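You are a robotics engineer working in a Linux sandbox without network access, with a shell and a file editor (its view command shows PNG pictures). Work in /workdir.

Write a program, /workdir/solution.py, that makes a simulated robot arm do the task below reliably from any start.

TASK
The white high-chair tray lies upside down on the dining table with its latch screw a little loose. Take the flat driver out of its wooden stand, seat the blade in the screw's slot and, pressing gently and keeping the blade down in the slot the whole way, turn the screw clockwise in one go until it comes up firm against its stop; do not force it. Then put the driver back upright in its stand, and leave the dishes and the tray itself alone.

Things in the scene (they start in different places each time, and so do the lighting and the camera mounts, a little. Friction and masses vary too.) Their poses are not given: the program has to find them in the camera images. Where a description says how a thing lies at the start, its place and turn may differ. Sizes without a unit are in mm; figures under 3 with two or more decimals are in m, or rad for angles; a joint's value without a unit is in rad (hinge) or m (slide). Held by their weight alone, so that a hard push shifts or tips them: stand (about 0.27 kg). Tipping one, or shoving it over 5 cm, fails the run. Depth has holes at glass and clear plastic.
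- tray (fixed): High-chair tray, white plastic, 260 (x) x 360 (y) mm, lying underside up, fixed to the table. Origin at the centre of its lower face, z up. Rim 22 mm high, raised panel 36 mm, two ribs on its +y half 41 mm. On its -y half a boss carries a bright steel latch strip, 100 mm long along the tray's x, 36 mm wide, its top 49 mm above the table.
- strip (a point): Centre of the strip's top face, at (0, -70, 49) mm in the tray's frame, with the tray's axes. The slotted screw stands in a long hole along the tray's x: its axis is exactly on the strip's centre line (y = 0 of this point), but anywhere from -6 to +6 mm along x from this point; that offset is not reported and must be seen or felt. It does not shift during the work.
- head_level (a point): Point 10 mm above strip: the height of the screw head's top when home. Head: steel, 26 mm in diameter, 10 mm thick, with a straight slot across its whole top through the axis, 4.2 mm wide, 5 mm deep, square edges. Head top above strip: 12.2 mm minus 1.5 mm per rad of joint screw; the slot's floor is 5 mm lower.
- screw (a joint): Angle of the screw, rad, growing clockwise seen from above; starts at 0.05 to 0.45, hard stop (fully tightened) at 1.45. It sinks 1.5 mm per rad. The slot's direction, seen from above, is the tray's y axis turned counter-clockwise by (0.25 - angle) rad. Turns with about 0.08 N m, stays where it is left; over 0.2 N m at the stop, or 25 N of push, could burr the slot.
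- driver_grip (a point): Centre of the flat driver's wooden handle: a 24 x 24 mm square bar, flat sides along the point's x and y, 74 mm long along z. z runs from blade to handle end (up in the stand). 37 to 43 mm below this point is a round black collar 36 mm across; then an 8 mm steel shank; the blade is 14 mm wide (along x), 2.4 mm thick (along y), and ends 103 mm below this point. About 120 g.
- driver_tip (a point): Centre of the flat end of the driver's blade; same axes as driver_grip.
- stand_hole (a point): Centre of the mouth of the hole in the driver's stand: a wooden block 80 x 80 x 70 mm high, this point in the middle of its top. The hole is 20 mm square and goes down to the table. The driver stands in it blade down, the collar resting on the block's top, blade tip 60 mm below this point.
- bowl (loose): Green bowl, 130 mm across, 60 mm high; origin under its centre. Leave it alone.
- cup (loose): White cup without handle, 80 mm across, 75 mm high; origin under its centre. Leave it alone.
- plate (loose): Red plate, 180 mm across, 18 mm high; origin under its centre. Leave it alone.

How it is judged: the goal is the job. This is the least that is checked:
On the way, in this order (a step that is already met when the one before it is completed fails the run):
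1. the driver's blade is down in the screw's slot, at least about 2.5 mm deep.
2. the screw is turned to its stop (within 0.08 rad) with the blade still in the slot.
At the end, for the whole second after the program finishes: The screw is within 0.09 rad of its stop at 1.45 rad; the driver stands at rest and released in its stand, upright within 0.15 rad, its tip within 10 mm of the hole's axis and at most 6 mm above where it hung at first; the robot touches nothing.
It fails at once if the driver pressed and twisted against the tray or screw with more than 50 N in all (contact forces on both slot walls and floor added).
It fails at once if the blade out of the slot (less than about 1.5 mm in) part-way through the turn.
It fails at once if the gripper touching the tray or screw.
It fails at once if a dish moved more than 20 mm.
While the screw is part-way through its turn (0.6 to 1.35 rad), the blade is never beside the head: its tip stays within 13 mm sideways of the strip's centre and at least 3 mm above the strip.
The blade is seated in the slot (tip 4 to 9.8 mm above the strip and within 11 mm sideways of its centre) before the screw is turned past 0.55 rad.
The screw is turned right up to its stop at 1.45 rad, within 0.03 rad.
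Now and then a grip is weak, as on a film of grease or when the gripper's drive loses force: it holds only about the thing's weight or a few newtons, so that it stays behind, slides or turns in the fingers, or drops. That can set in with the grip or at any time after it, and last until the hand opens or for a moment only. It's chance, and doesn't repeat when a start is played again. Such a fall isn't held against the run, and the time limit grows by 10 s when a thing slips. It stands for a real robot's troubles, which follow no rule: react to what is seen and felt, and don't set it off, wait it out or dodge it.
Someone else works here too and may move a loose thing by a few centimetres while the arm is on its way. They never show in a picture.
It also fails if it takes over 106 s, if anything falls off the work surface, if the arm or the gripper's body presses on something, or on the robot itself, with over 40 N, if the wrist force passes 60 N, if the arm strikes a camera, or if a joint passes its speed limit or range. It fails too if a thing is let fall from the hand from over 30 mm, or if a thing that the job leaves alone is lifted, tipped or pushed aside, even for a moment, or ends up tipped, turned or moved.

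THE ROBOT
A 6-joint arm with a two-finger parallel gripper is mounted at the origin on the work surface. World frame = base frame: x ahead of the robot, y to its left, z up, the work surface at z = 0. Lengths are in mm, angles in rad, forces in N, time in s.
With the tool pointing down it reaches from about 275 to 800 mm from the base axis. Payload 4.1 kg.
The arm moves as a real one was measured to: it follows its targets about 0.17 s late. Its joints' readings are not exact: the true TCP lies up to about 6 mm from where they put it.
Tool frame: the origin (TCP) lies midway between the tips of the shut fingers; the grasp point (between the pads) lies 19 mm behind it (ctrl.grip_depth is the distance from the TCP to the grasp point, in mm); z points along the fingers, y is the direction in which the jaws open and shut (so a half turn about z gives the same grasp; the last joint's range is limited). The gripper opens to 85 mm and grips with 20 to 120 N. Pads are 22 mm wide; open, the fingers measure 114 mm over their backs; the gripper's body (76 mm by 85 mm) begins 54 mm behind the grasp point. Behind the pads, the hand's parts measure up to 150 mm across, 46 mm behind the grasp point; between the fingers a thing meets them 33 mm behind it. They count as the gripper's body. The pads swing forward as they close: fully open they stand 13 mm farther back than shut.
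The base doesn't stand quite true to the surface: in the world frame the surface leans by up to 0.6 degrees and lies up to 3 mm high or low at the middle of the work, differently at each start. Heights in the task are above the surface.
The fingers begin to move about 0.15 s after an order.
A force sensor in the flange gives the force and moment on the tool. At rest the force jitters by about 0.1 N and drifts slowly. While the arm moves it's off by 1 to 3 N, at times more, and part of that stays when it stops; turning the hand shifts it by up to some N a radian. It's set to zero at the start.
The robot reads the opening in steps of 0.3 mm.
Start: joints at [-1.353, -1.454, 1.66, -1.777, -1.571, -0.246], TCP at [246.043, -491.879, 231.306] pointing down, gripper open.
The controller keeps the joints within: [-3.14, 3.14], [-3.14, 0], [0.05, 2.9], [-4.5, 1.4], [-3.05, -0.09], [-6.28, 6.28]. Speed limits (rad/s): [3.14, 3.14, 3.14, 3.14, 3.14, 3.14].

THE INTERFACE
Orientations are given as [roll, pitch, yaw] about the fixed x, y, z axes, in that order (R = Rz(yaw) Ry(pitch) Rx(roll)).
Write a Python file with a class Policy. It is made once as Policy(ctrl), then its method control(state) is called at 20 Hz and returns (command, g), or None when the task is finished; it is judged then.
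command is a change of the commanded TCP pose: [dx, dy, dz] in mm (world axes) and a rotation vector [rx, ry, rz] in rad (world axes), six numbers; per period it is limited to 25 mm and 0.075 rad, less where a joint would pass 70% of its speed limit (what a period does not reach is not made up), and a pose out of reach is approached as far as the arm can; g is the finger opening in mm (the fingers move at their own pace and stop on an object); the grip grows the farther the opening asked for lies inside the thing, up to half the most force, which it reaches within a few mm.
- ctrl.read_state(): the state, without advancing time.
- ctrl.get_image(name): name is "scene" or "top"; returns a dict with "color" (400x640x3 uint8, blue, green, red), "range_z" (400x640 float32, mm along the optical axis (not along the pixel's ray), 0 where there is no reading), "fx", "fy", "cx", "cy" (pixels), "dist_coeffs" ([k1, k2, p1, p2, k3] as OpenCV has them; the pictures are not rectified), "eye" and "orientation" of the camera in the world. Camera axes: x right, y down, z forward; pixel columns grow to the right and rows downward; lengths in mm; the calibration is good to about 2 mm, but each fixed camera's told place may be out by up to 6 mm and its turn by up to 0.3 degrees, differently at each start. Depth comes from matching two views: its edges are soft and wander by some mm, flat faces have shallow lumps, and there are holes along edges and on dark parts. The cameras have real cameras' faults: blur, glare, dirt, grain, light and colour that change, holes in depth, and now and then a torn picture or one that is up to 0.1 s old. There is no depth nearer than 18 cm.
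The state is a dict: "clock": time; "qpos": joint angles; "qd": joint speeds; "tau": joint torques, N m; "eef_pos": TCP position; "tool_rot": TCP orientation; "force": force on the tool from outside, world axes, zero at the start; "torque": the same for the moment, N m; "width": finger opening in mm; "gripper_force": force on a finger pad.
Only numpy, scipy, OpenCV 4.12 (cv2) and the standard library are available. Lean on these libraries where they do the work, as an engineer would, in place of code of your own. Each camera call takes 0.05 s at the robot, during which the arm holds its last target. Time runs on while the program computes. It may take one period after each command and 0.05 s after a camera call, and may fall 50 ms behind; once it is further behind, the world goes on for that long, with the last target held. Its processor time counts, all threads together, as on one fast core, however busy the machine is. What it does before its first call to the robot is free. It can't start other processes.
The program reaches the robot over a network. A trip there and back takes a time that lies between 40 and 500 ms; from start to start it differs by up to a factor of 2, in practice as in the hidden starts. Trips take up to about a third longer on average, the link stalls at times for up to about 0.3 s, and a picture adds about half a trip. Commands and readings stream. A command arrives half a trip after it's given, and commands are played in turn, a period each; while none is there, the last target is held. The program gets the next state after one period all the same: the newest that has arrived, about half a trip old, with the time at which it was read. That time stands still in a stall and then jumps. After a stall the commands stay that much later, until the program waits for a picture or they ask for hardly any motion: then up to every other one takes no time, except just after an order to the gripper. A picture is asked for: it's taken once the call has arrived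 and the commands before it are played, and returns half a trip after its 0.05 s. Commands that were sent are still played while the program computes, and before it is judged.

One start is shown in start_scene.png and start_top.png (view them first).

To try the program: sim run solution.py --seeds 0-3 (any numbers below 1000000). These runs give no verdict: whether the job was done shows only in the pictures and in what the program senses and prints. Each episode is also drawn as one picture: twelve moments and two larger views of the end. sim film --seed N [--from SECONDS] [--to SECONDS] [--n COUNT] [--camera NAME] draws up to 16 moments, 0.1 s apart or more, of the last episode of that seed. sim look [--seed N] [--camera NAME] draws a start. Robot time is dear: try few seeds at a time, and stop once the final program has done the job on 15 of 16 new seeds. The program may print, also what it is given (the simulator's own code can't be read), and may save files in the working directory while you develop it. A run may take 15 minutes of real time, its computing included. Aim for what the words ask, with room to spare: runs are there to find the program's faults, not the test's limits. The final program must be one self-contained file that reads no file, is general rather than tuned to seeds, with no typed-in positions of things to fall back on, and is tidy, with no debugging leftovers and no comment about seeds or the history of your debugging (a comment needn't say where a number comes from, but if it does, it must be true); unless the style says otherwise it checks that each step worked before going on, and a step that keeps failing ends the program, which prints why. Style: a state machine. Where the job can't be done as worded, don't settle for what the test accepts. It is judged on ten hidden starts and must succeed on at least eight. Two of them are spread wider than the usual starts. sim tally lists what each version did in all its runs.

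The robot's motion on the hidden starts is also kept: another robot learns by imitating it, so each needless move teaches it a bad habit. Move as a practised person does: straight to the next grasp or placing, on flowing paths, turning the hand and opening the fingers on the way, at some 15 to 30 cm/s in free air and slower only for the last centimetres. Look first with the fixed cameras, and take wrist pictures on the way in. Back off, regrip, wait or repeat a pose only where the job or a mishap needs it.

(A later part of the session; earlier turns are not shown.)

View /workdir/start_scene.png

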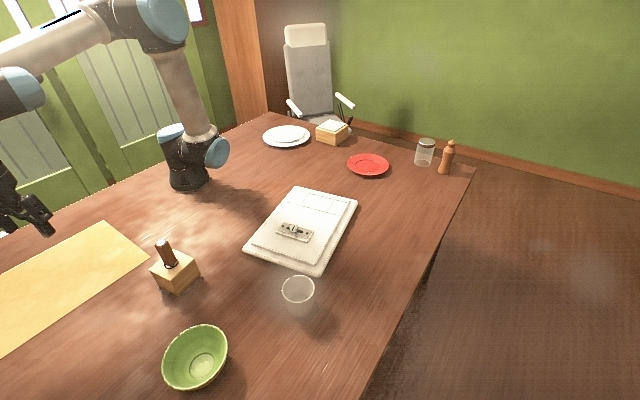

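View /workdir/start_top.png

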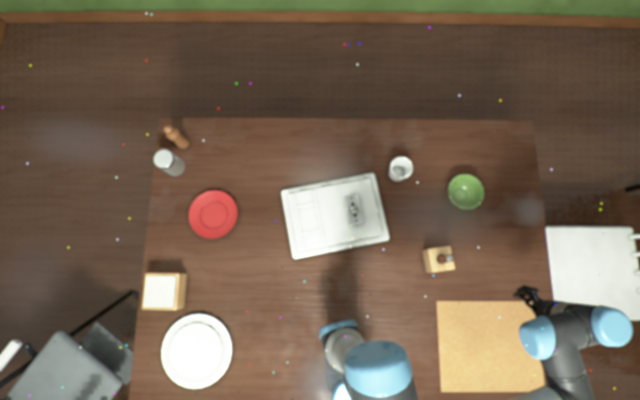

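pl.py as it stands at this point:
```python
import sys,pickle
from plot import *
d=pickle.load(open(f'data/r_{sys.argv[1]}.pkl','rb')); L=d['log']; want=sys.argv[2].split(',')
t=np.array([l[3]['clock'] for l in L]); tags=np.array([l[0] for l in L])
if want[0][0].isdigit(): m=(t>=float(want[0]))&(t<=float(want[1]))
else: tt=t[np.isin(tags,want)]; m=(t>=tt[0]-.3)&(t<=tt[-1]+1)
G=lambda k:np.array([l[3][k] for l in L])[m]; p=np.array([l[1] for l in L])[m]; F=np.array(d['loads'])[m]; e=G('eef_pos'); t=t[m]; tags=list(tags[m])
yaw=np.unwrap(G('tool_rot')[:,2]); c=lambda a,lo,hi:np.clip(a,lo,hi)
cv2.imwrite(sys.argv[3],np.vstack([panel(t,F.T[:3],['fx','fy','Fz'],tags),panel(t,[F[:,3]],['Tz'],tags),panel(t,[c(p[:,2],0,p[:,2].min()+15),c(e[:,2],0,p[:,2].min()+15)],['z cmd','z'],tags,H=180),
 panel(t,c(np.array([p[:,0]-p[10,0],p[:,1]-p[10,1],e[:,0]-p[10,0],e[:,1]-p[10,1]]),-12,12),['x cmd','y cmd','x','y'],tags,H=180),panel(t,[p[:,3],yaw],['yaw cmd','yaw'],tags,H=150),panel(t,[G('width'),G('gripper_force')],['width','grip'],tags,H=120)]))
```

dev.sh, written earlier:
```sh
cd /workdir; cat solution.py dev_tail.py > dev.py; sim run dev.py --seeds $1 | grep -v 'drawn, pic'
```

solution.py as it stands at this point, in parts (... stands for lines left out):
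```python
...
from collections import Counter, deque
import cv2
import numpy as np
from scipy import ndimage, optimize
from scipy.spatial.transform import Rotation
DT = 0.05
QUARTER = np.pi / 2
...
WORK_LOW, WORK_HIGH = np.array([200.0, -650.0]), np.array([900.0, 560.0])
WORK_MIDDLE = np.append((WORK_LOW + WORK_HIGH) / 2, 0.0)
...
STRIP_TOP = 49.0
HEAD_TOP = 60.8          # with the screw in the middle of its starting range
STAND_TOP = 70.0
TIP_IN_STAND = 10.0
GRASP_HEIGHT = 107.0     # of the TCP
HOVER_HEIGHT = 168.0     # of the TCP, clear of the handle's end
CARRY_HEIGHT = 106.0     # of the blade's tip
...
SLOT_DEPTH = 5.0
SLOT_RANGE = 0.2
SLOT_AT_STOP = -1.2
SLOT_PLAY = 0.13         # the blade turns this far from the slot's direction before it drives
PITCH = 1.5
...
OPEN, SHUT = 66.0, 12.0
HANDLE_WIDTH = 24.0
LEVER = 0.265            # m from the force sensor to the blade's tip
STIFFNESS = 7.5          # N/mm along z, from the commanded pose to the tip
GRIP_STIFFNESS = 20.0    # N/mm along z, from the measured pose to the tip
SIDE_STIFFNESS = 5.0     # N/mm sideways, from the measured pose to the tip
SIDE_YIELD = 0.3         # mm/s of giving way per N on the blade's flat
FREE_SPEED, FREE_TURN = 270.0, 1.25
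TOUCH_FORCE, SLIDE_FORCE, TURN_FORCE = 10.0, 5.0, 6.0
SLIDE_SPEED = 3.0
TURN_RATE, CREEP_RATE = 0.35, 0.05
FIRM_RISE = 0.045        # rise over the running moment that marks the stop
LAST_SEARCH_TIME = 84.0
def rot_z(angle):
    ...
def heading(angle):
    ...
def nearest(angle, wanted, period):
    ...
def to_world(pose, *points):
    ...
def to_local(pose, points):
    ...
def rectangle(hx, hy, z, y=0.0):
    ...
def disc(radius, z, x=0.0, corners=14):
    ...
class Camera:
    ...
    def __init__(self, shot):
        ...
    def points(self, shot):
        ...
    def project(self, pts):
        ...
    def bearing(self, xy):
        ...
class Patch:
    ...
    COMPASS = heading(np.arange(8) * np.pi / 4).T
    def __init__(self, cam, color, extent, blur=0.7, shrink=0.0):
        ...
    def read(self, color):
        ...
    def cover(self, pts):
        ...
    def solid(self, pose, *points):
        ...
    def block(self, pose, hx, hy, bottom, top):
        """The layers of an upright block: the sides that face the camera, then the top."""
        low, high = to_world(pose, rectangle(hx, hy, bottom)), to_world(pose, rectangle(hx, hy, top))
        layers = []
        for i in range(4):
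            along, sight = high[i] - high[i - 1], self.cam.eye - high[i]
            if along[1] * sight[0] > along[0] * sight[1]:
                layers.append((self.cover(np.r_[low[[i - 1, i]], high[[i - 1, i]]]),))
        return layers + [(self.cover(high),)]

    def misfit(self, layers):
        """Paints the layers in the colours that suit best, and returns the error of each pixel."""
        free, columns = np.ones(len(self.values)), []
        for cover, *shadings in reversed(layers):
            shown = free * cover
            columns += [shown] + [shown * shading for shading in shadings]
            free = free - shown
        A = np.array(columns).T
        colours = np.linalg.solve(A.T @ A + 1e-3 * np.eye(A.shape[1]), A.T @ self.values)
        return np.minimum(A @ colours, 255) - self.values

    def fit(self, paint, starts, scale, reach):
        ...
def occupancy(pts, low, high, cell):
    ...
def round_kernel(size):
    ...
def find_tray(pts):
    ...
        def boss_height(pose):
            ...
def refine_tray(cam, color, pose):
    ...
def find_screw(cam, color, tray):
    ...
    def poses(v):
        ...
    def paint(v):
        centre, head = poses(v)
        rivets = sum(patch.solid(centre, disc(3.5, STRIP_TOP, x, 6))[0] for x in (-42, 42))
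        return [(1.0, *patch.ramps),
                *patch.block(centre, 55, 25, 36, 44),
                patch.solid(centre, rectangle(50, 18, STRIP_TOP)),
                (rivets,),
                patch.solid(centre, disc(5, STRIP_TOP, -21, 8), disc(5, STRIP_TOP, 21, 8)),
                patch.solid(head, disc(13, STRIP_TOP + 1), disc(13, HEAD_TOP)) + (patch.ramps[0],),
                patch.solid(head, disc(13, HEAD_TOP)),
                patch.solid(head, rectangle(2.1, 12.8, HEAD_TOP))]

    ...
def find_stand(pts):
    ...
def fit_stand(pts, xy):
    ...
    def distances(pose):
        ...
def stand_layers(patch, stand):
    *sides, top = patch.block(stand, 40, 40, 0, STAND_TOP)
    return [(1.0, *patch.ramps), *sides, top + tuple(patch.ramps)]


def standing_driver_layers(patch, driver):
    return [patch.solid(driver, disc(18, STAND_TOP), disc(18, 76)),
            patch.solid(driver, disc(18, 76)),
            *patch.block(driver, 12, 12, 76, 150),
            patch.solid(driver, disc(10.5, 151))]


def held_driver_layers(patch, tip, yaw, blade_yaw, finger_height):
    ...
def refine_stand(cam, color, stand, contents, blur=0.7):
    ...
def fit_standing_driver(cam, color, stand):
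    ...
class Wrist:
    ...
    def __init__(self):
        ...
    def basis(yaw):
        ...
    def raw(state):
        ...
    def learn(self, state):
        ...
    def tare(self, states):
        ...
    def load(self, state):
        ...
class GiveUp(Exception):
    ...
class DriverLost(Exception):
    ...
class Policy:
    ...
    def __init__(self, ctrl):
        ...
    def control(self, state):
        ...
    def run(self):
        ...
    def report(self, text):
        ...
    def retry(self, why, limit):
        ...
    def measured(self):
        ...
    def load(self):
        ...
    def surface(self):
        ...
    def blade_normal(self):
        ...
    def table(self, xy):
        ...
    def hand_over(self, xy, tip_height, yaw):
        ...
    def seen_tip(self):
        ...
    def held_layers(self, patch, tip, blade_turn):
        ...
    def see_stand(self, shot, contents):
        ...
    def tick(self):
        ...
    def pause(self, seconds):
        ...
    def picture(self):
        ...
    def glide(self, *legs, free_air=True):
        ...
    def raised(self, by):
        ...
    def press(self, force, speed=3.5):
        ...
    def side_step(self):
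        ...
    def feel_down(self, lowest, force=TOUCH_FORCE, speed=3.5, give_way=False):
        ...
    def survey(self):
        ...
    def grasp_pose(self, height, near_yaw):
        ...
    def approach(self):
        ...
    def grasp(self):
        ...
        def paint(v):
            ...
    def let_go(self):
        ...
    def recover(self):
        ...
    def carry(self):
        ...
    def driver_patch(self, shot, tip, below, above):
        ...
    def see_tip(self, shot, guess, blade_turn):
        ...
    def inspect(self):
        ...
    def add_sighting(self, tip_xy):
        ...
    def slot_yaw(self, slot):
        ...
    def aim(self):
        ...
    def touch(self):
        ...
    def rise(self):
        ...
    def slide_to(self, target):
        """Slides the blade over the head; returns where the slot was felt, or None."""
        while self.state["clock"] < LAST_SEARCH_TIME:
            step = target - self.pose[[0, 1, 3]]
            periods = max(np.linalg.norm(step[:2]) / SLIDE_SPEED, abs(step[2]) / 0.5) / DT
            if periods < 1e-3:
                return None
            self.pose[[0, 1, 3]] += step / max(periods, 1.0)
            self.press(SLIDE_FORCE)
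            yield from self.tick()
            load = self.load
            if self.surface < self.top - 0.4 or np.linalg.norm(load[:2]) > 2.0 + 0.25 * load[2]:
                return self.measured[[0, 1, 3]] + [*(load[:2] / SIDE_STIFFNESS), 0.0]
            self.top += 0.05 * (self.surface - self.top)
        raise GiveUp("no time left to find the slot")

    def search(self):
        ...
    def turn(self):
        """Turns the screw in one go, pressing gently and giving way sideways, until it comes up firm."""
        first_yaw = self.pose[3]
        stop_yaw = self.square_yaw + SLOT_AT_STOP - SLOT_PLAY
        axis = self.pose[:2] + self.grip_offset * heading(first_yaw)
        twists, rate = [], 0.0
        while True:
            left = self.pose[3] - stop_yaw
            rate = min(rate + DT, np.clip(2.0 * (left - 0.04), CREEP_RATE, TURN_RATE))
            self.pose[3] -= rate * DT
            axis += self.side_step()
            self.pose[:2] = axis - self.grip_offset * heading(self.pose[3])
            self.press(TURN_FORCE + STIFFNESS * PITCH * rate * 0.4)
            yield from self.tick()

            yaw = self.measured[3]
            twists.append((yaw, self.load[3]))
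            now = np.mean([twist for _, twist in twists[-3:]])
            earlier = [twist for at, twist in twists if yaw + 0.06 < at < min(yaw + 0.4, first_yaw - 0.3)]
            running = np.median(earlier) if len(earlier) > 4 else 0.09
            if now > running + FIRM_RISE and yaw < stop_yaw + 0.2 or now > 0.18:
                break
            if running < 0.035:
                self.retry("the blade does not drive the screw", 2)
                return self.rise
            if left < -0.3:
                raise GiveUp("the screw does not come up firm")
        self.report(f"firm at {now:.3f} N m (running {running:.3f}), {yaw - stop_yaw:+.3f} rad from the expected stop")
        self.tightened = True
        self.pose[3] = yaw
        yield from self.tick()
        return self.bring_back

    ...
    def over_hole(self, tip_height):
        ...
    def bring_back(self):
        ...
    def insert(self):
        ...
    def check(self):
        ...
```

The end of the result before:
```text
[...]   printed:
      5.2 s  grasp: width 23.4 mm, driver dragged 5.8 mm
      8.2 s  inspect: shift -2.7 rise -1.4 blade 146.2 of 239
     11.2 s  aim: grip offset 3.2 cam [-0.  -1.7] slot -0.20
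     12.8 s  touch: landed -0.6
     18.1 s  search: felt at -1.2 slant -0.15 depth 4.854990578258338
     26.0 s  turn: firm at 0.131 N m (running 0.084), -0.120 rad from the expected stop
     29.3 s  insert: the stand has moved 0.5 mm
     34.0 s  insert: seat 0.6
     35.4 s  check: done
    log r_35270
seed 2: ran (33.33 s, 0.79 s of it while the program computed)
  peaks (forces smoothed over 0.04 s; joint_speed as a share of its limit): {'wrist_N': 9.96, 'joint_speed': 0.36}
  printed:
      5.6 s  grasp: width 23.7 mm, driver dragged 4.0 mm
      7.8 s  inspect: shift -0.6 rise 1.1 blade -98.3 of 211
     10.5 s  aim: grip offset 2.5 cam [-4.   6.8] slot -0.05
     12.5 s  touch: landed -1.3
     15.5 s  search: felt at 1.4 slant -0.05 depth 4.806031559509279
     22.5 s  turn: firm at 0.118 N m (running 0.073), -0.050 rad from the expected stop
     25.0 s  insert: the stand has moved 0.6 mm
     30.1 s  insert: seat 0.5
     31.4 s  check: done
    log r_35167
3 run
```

```bash
cd /workdir; python3 pl.py 36015 touch,turn a.png; python3 pl.py 35270 touch,turn b.png; ls pics
```

View /workdir/a.png

View /workdir/b.png

```text
film_11_0.png
film_11_1.png
film_11_2.png
film_14_0.png
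film_14_1.png
film_14_2.png
```

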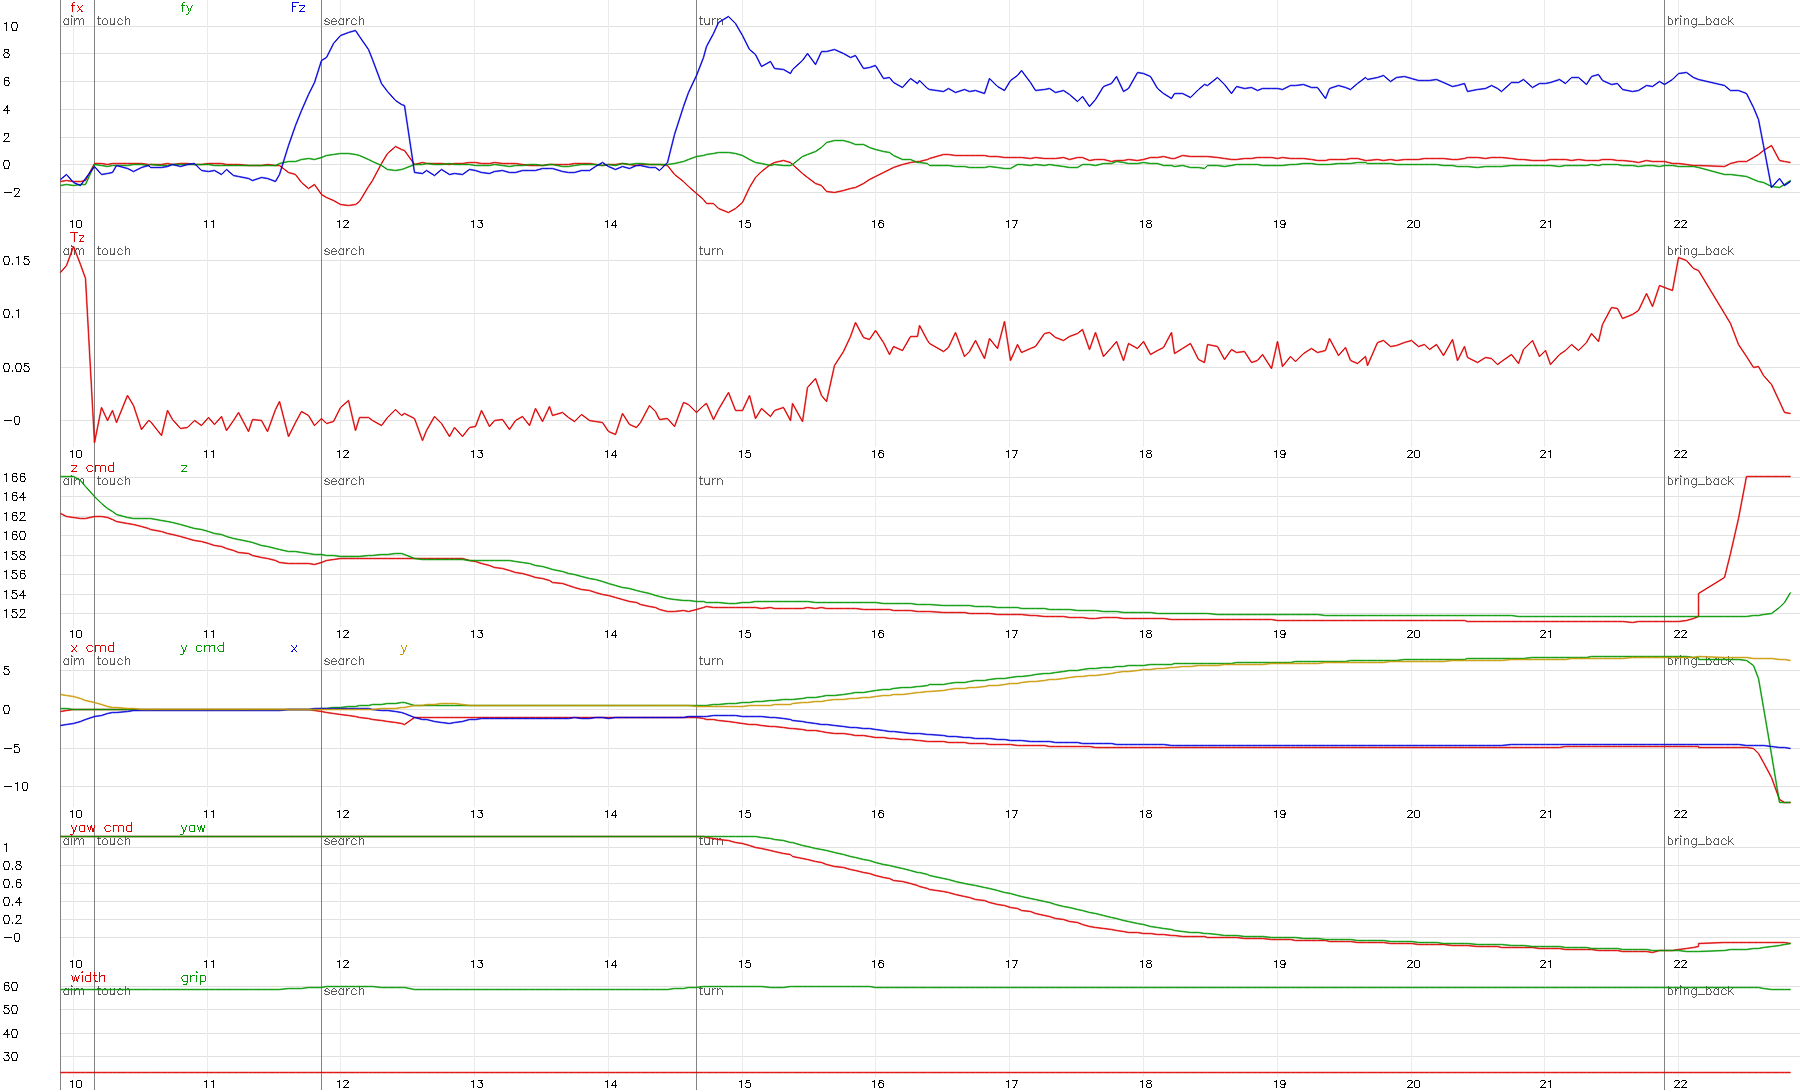

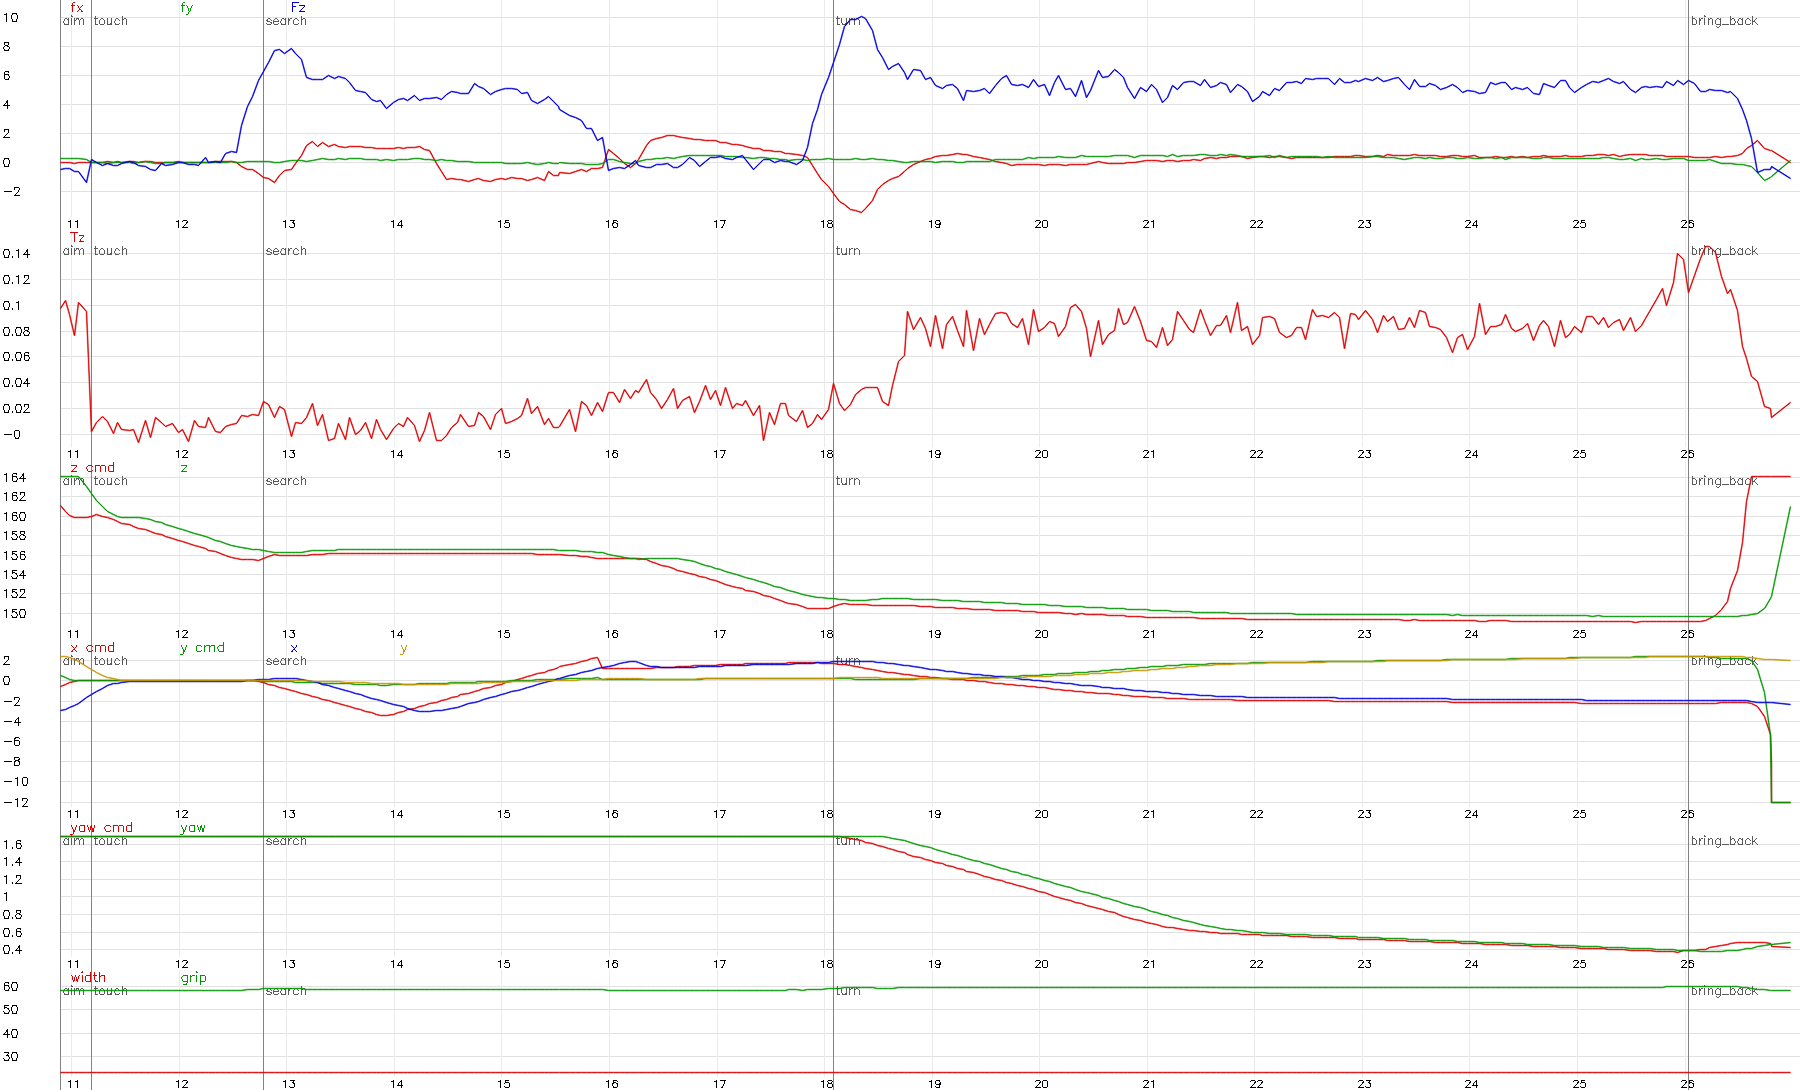

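View /workdir/pics/film_14_2.png

```bash
cd /workdir; sed -i 's/stop_yaw = self.square_yaw + SLOT_AT_STOP - SLOT_PLAY/& - 0.05/; s/2.0 + 0.25 \* load/2.0 + 0.35 * load/' solution.py; bash dev.sh 3-10
```

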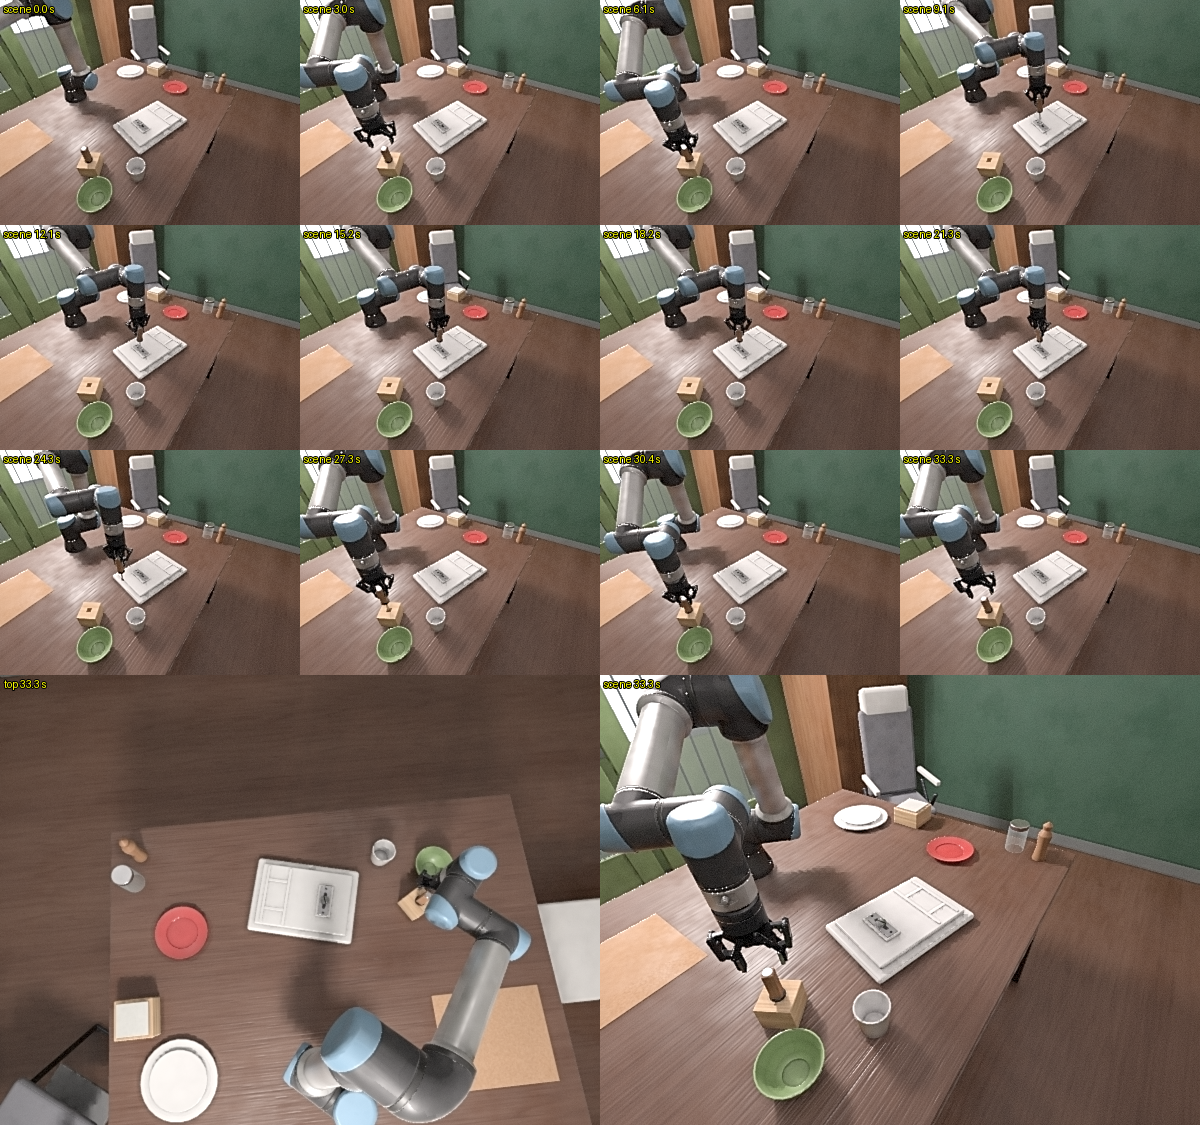

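```text
seed 3: ran (85.78 s, 1.02 s of it while the program computed)
  peaks (forces smoothed over 0.04 s; joint_speed as a share of its limit): {'wrist_N': 13.27, 'joint_speed': 0.39}
  printed:
      5.1 s  grasp: width 24.6 mm, driver dragged 1.3 mm
      7.6 s  inspect: shift -1.0 rise -2.7 blade 66.8 of 180
     10.4 s  aim: grip offset 3.3 cam [ 0.1 -2.2] slot 0.14
     11.7 s  touch: landed 0.4
     13.8 s  search: felt at -0.2 slant 0.14 depth 4.089954603452242
     15.6 s  turn: the blade does not drive the screw
     16.8 s  inspect: shift 0.8 rise 0.2 blade 113.1 of 121
     19.6 s  aim: grip offset 3.3 cam [ 0.1 -2. ] slot 0.14
     20.9 s  touch: landed 0.8
     30.8 s  search: felt at -0.2 slant -0.06 depth 4.707295809687963
     32.5 s  turn: the blade does not drive the screw
     33.6 s  inspect: shift 0.3 rise 0.2 blade 123.7 of 132
     36.5 s  aim: grip offset 2.9 cam [ 0.2 -1.9] slot 0.14
     37.7 s  touch: landed 0.6
     73.5 s  search: felt at -0.2 slant -0.16 depth 4.605883554804848
     75.3 s  turn: giving up: the blade does not drive the screw
     78.0 s  insert: the stand has moved 0.3 mm
     82.6 s  insert: seat 0.6
     83.9 s  check: FAILED: the blade does not drive the screw
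    log r_35456
seed 4: ran (29.18 s, 0.77 s of it while the program computed)
  peaks (forces smoothed over 0.04 s; joint_speed as a share of its limit): {'wrist_N': 10.48, 'joint_speed': 0.38}
  printed:
      5.6 s  grasp: width 24.0 mm, driver dragged -3.3 mm
      8.1 s  inspect: shift -3.8 rise -4.0 blade -131.8 of 214
     10.9 s  aim: grip offset 7.9 cam [-5.7 -2.1] slot 0.10
     13.7 s  touch: landed -5.0
     18.9 s  turn: firm at 0.111 N m (running 0.063), +0.058 rad from the expected stop
     21.8 s  insert: the stand has moved 0.8 mm
     26.2 s  insert: seat 0.5
     27.5 s  check: done
    log r_35080
seed 5: ran (24.01 s, 1.01 s of it while the program computed)
  peaks (forces smoothed over 0.04 s; joint_speed as a share of its limit): {'wrist_N': 4.6, 'joint_speed': 0.14}
  printed:
      5.1 s  grasp: width 26.8 mm, driver dragged 1.1 mm
      5.1 s  grasp: no square, firm grip on the handle
      9.4 s  grasp: width 26.5 mm, driver dragged 1.3 mm
      9.4 s  grasp: no square, firm grip on the handle
     13.8 s  grasp: width 26.2 mm, driver dragged 1.1 mm
     13.8 s  grasp: no square, firm grip on the handle
     18.1 s  grasp: width 26.2 mm, driver dragged 1.1 mm
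     18.1 s  grasp: no square, firm grip on the handle
     22.5 s  grasp: width 25.6 mm, driver dragged 0.8 mm
     22.5 s  grasp: giving up: no square, firm grip on the handle
     22.5 s  grasp: FAILED: no square, firm grip on the handle
    log r_35261
seed 6: ran (64.76 s, 1.05 s of it while the program computed)
  peaks (forces smoothed over 0.04 s; joint_speed as a share of its limit): {'wrist_N': 11.82, 'joint_speed': 0.39}
  printed:
      5.5 s  grasp: width 26.2 mm, driver dragged 1.8 mm
      5.5 s  grasp: no square, firm grip on the handle
      9.9 s  grasp: width 25.3 mm, driver dragged 1.9 mm
     12.5 s  inspect: shift -5.3 rise -3.3 blade 165.2 of 262
     15.6 s  aim: grip offset 1.8 cam [ 1.5 -3.5] slot -0.01
     17.1 s  touch: landed 0.9
     22.9 s  search: felt at -1.2 slant -0.01 depth 4.881132634341867
     24.8 s  turn: the blade does not drive the screw
     25.9 s  inspect: shift -0.4 rise -0.0 blade 139.0 of 273
     28.9 s  aim: grip offset 1.4 cam [ 1.6 -3.2] slot -0.01
     30.4 s  touch: landed 0.7
     43.5 s  search: felt at -2.0 slant -0.21 depth 4.759219636061971
     53.1 s  turn: firm at 0.126 N m (running 0.077), -0.193 rad from the expected stop
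     55.9 s  insert: the stand has moved 1.1 mm
     61.4 s  insert: seat 0.6
     62.7 s  check: done
    log r_38835
seed 7: ran (30.48 s, 0.72 s of it while the program computed)
  peaks (forces smoothed over 0.04 s; joint_speed as a share of its limit): {'wrist_N': 13.16, 'joint_speed': 0.38}
  printed:
      4.8 s  grasp: width 23.7 mm, driver dragged 2.4 mm
      7.7 s  inspect: shift -2.2 rise 0.1 blade 175.3 of 133
     10.3 s  aim: grip offset 1.8 cam [-1.3  0.7] slot -0.17
     13.3 s  touch: landed -4.3
     19.3 s  turn: firm at 0.118 N m (running 0.071), -0.014 rad from the expected stop
     22.5 s  insert: the stand has moved 0.2 mm
     27.4 s  insert: seat 0.6
     28.7 s  check: done
    log r_33350
seed 8: ran (30.72 s, 0.82 s of it while the program computed)
  peaks (forces smoothed over 0.04 s; joint_speed as a share of its limit): {'wrist_N': 11.08, 'joint_speed': 0.39}
  printed:
      5.1 s  grasp: width 24.6 mm, driver dragged 2.3 mm
      8.0 s  inspect: shift -4.2 rise -2.8 blade 99.9 of 202
     11.0 s  aim: grip offset -0.1 cam [ 5.  -2.1] slot 0.19
     14.3 s  touch: landed -4.4
     19.5 s  turn: firm at 0.102 N m (running 0.055), +0.068 rad from the expected stop
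     22.7 s  insert: the stand has moved 0.6 mm
     27.6 s  insert: seat 0.6
     28.9 s  check: done
    log r_37868
seed 9: ran (30.82 s, 0.79 s of it while the program computed)
  peaks (forces smoothed over 0.04 s; joint_speed as a share of its limit): {'wrist_N': 11.56, 'joint_speed': 0.39}
  printed:
      5.8 s  grasp: width 23.4 mm, driver dragged 3.6 mm
      7.6 s  inspect: shift -1.6 rise 0.2 blade 90.8 of 322
     10.5 s  aim: grip offset -0.7 cam [-6.   3.9] slot -0.03
     13.9 s  touch: landed -5.6
     20.5 s  turn: firm at 0.124 N m (running 0.072), -0.030 rad from the expected stop
     22.6 s  insert: the stand has moved 0.6 mm
     27.7 s  insert: seat 0.5
     29.0 s  check: done
    log r_36116
seed 10: ran (34.9 s, 0.76 s of it while the program computed)
  peaks (forces smoothed over 0.04 s; joint_speed as a share of its limit): {'wrist_N': 12.86, 'joint_speed': 0.39}
  printed:
      5.5 s  grasp: width 23.4 mm, driver dragged 2.6 mm
      8.0 s  inspect: shift 0.7 rise 1.1 blade 132.5 of 174
     10.9 s  aim: grip offset 2.0 cam [1.  4.7] slot 0.20
     13.0 s  touch: landed -0.9
     16.1 s  search: felt at 1.1 slant 0.15 depth 4.808764323378568
     23.6 s  turn: firm at 0.143 N m (running 0.092), -0.046 rad from the expected stop
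     26.3 s  insert: the stand has moved 0.2 mm
     31.7 s  insert: seat 0.5
     33.0 s  check: done
    log r_38774
8 run
```

```bash
cd /workdir; python3 pl.py 35456 10,34 b.png
python3 - <<'E'
s=open('/workdir/solution.py').read()
a=s.index('        """The layers of an upright block'); b=s.index('    def misfit')
s=s[:a]+'''        """The layer of an upright block, with a shading for each further face that the camera sees."""
        low, high = to_world(pose, rectangle(hx, hy, bottom)), to_world(pose, rectangle(hx, hy, top))
        faces = [self.cover(high)]
        for i in range(4):
            along, sight = high[i] - high[i - 1], self.cam.eye - high[i]
            if along[1] * sight[0] > along[0] * sight[1]:
                faces.append(self.cover(np.r_[low[[i - 1, i]], high[[i - 1, i]]]))
        return (self.cover(np.r_[low, high]), *(np.array(faces[1:]) / (sum(faces) + 1e-6)))

'''+s[b:]
s=s.replace("*patch.block(","patch.block(")
s=s.replace('''    *sides, top = patch.block(stand, 40, 40, 0, STAND_TOP)
    return [(1.0, *patch.ramps), *sides, top + tuple(patch.ramps)]''','''    return [(1.0, *patch.ramps), patch.block(stand, 40, 40, 0, STAND_TOP) + tuple(patch.ramps)]''')
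open('/workdir/solution.py','w').write(s)
E
cat > t7.py <<'E'
from solution import *
import pickle,glob
np.set_printoptions(precision=2,suppress=True,linewidth=200)
R={0:(36015,0),1:(35270,0),2:(35167,-.03),3:(35456,9),4:(35080,-.08),5:(35261,9),6:(38835,9),7:(33350,-.03),8:(37868,-.11),9:(36116,0),10:(38774,0)}
rows=[]
for seed,(n,th) in R.items():
    d=pickle.load(open(f'data/r_{n}.pkl','rb')); P=[p for p in d['pics'] if p[1]=='scene']; cam=Camera(P[0][2])
    g=[p for p in P if p[0]=='grasp'][0]; out=[]
    for p in P[:2]:
        pts=cam.points(p[2]); col=p[2]['color']
        st=refine_stand(cam,col,fit_stand(pts,find_stand(pts)),standing_driver_layers); r=[]
        for blur,shr in((.7,0),(.5,0),(.7,.25)):
          for cap in (10.5,):
            patch=Patch(cam,col,to_world(st,disc(27,68),disc(27,158)),blur,shr); behind=stand_layers(patch,st)
            v,c=patch.fit(lambda pose: behind+standing_driver_layers(patch,pose),[st+[0,0,t] for t in(-.52,0,.52)],[1,1,.1],[8,8,.5])
            r.append(nearest(v[2],g[3][3],QUARTER)-g[3][3])
            if len(r)==1:
                m=col.copy(); m[patch.where]=np.clip(patch.values+patch.misfit(behind+standing_driver_layers(patch,v)),0,255); a,b=cam.project(to_world(st,[0,0,112]))[0].astype(int)
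        out.append(np.array(r))
    rows.append(np.vstack([cv2.resize(x[b-24:b+24,a-20:a+20],None,fx=8,fy=8,interpolation=cv2.INTER_CUBIC) for x in (col,m)]))
    print(seed,'w %.1f true %.2f view %.2f'%(g[4]['width'],th,nearest(g[3][3]-cam.bearing(st),0,QUARTER)),*out,(v-st)[:2],[round(p[3][3]-g[3][3],2).item() for p in P if p[0]=='grasp'])
rows.append(rows[0]*0); cv2.imwrite('a.png',np.vstack([np.hstack(rows[:6]),np.hstack(rows[6:])]))
E
OMP_NUM_THREADS=1 python3 t7.py
```

View /workdir/a.png

View /workdir/b.png

```text
0 w 23.4 true 0.00 view 0.06 [-0.01 -0.01  0.03] [0.   0.01 0.04] [-1.14  1.14] [0.0]
1 w 23.4 true 0.00 view 0.26 [0.01 0.02 0.1 ] [-0.    0.02  0.09] [ 0.67 -0.38] [0.0]
2 w 23.7 true -0.03 view -0.35 [-0.01 -0.   -0.09] [-0.02 -0.01 -0.11] [-0.33  0.19] [0.0]
3 w 24.6 true 9.00 view 0.18 [0.02 0.02 0.08] [0.02 0.02 0.08] [-1.1   0.72] [0.0]
4 w 24.0 true -0.08 view -0.33 [-0.01  0.   -0.09] [-0.02 -0.01 -0.09] [-0.53  0.58] [0.0]
5 w 26.8 true 9.00 view -0.38 [ 0.01  0.01 -0.06] [ 0.73 -0.01 -0.08] [0.37 0.05] [0.0, 0.01, 0.03, 0.05, 0.06]
6 w 26.2 true 9.00 view 0.42 [-0.01 -0.01  0.1 ] [ 0.   -0.01  0.12] [ 0.26 -0.6 ] [0.0, -0.0]
7 w 23.7 true -0.03 view -0.26 [-0.01 -0.01 -0.07] [-0.01 -0.01 -0.07] [ 0.09 -0.28] [0.0]
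8 w 24.6 true -0.11 view -0.34 [-0.02 -0.03 -0.12] [-0.02 -0.02 -0.12] [-1.07 -0.06] [0.0]
9 w 23.4 true 0.00 view -0.59 [ 0.   -0.   -0.01] [-0.05 -0.03 -0.06] [-0.8   1.18] [0.0]
10 w 23.4 true 0.00 view 0.26 [0.01 0.01 0.06] [0.01 0.01 0.07] [-0.09  0.42] [0.0]
```

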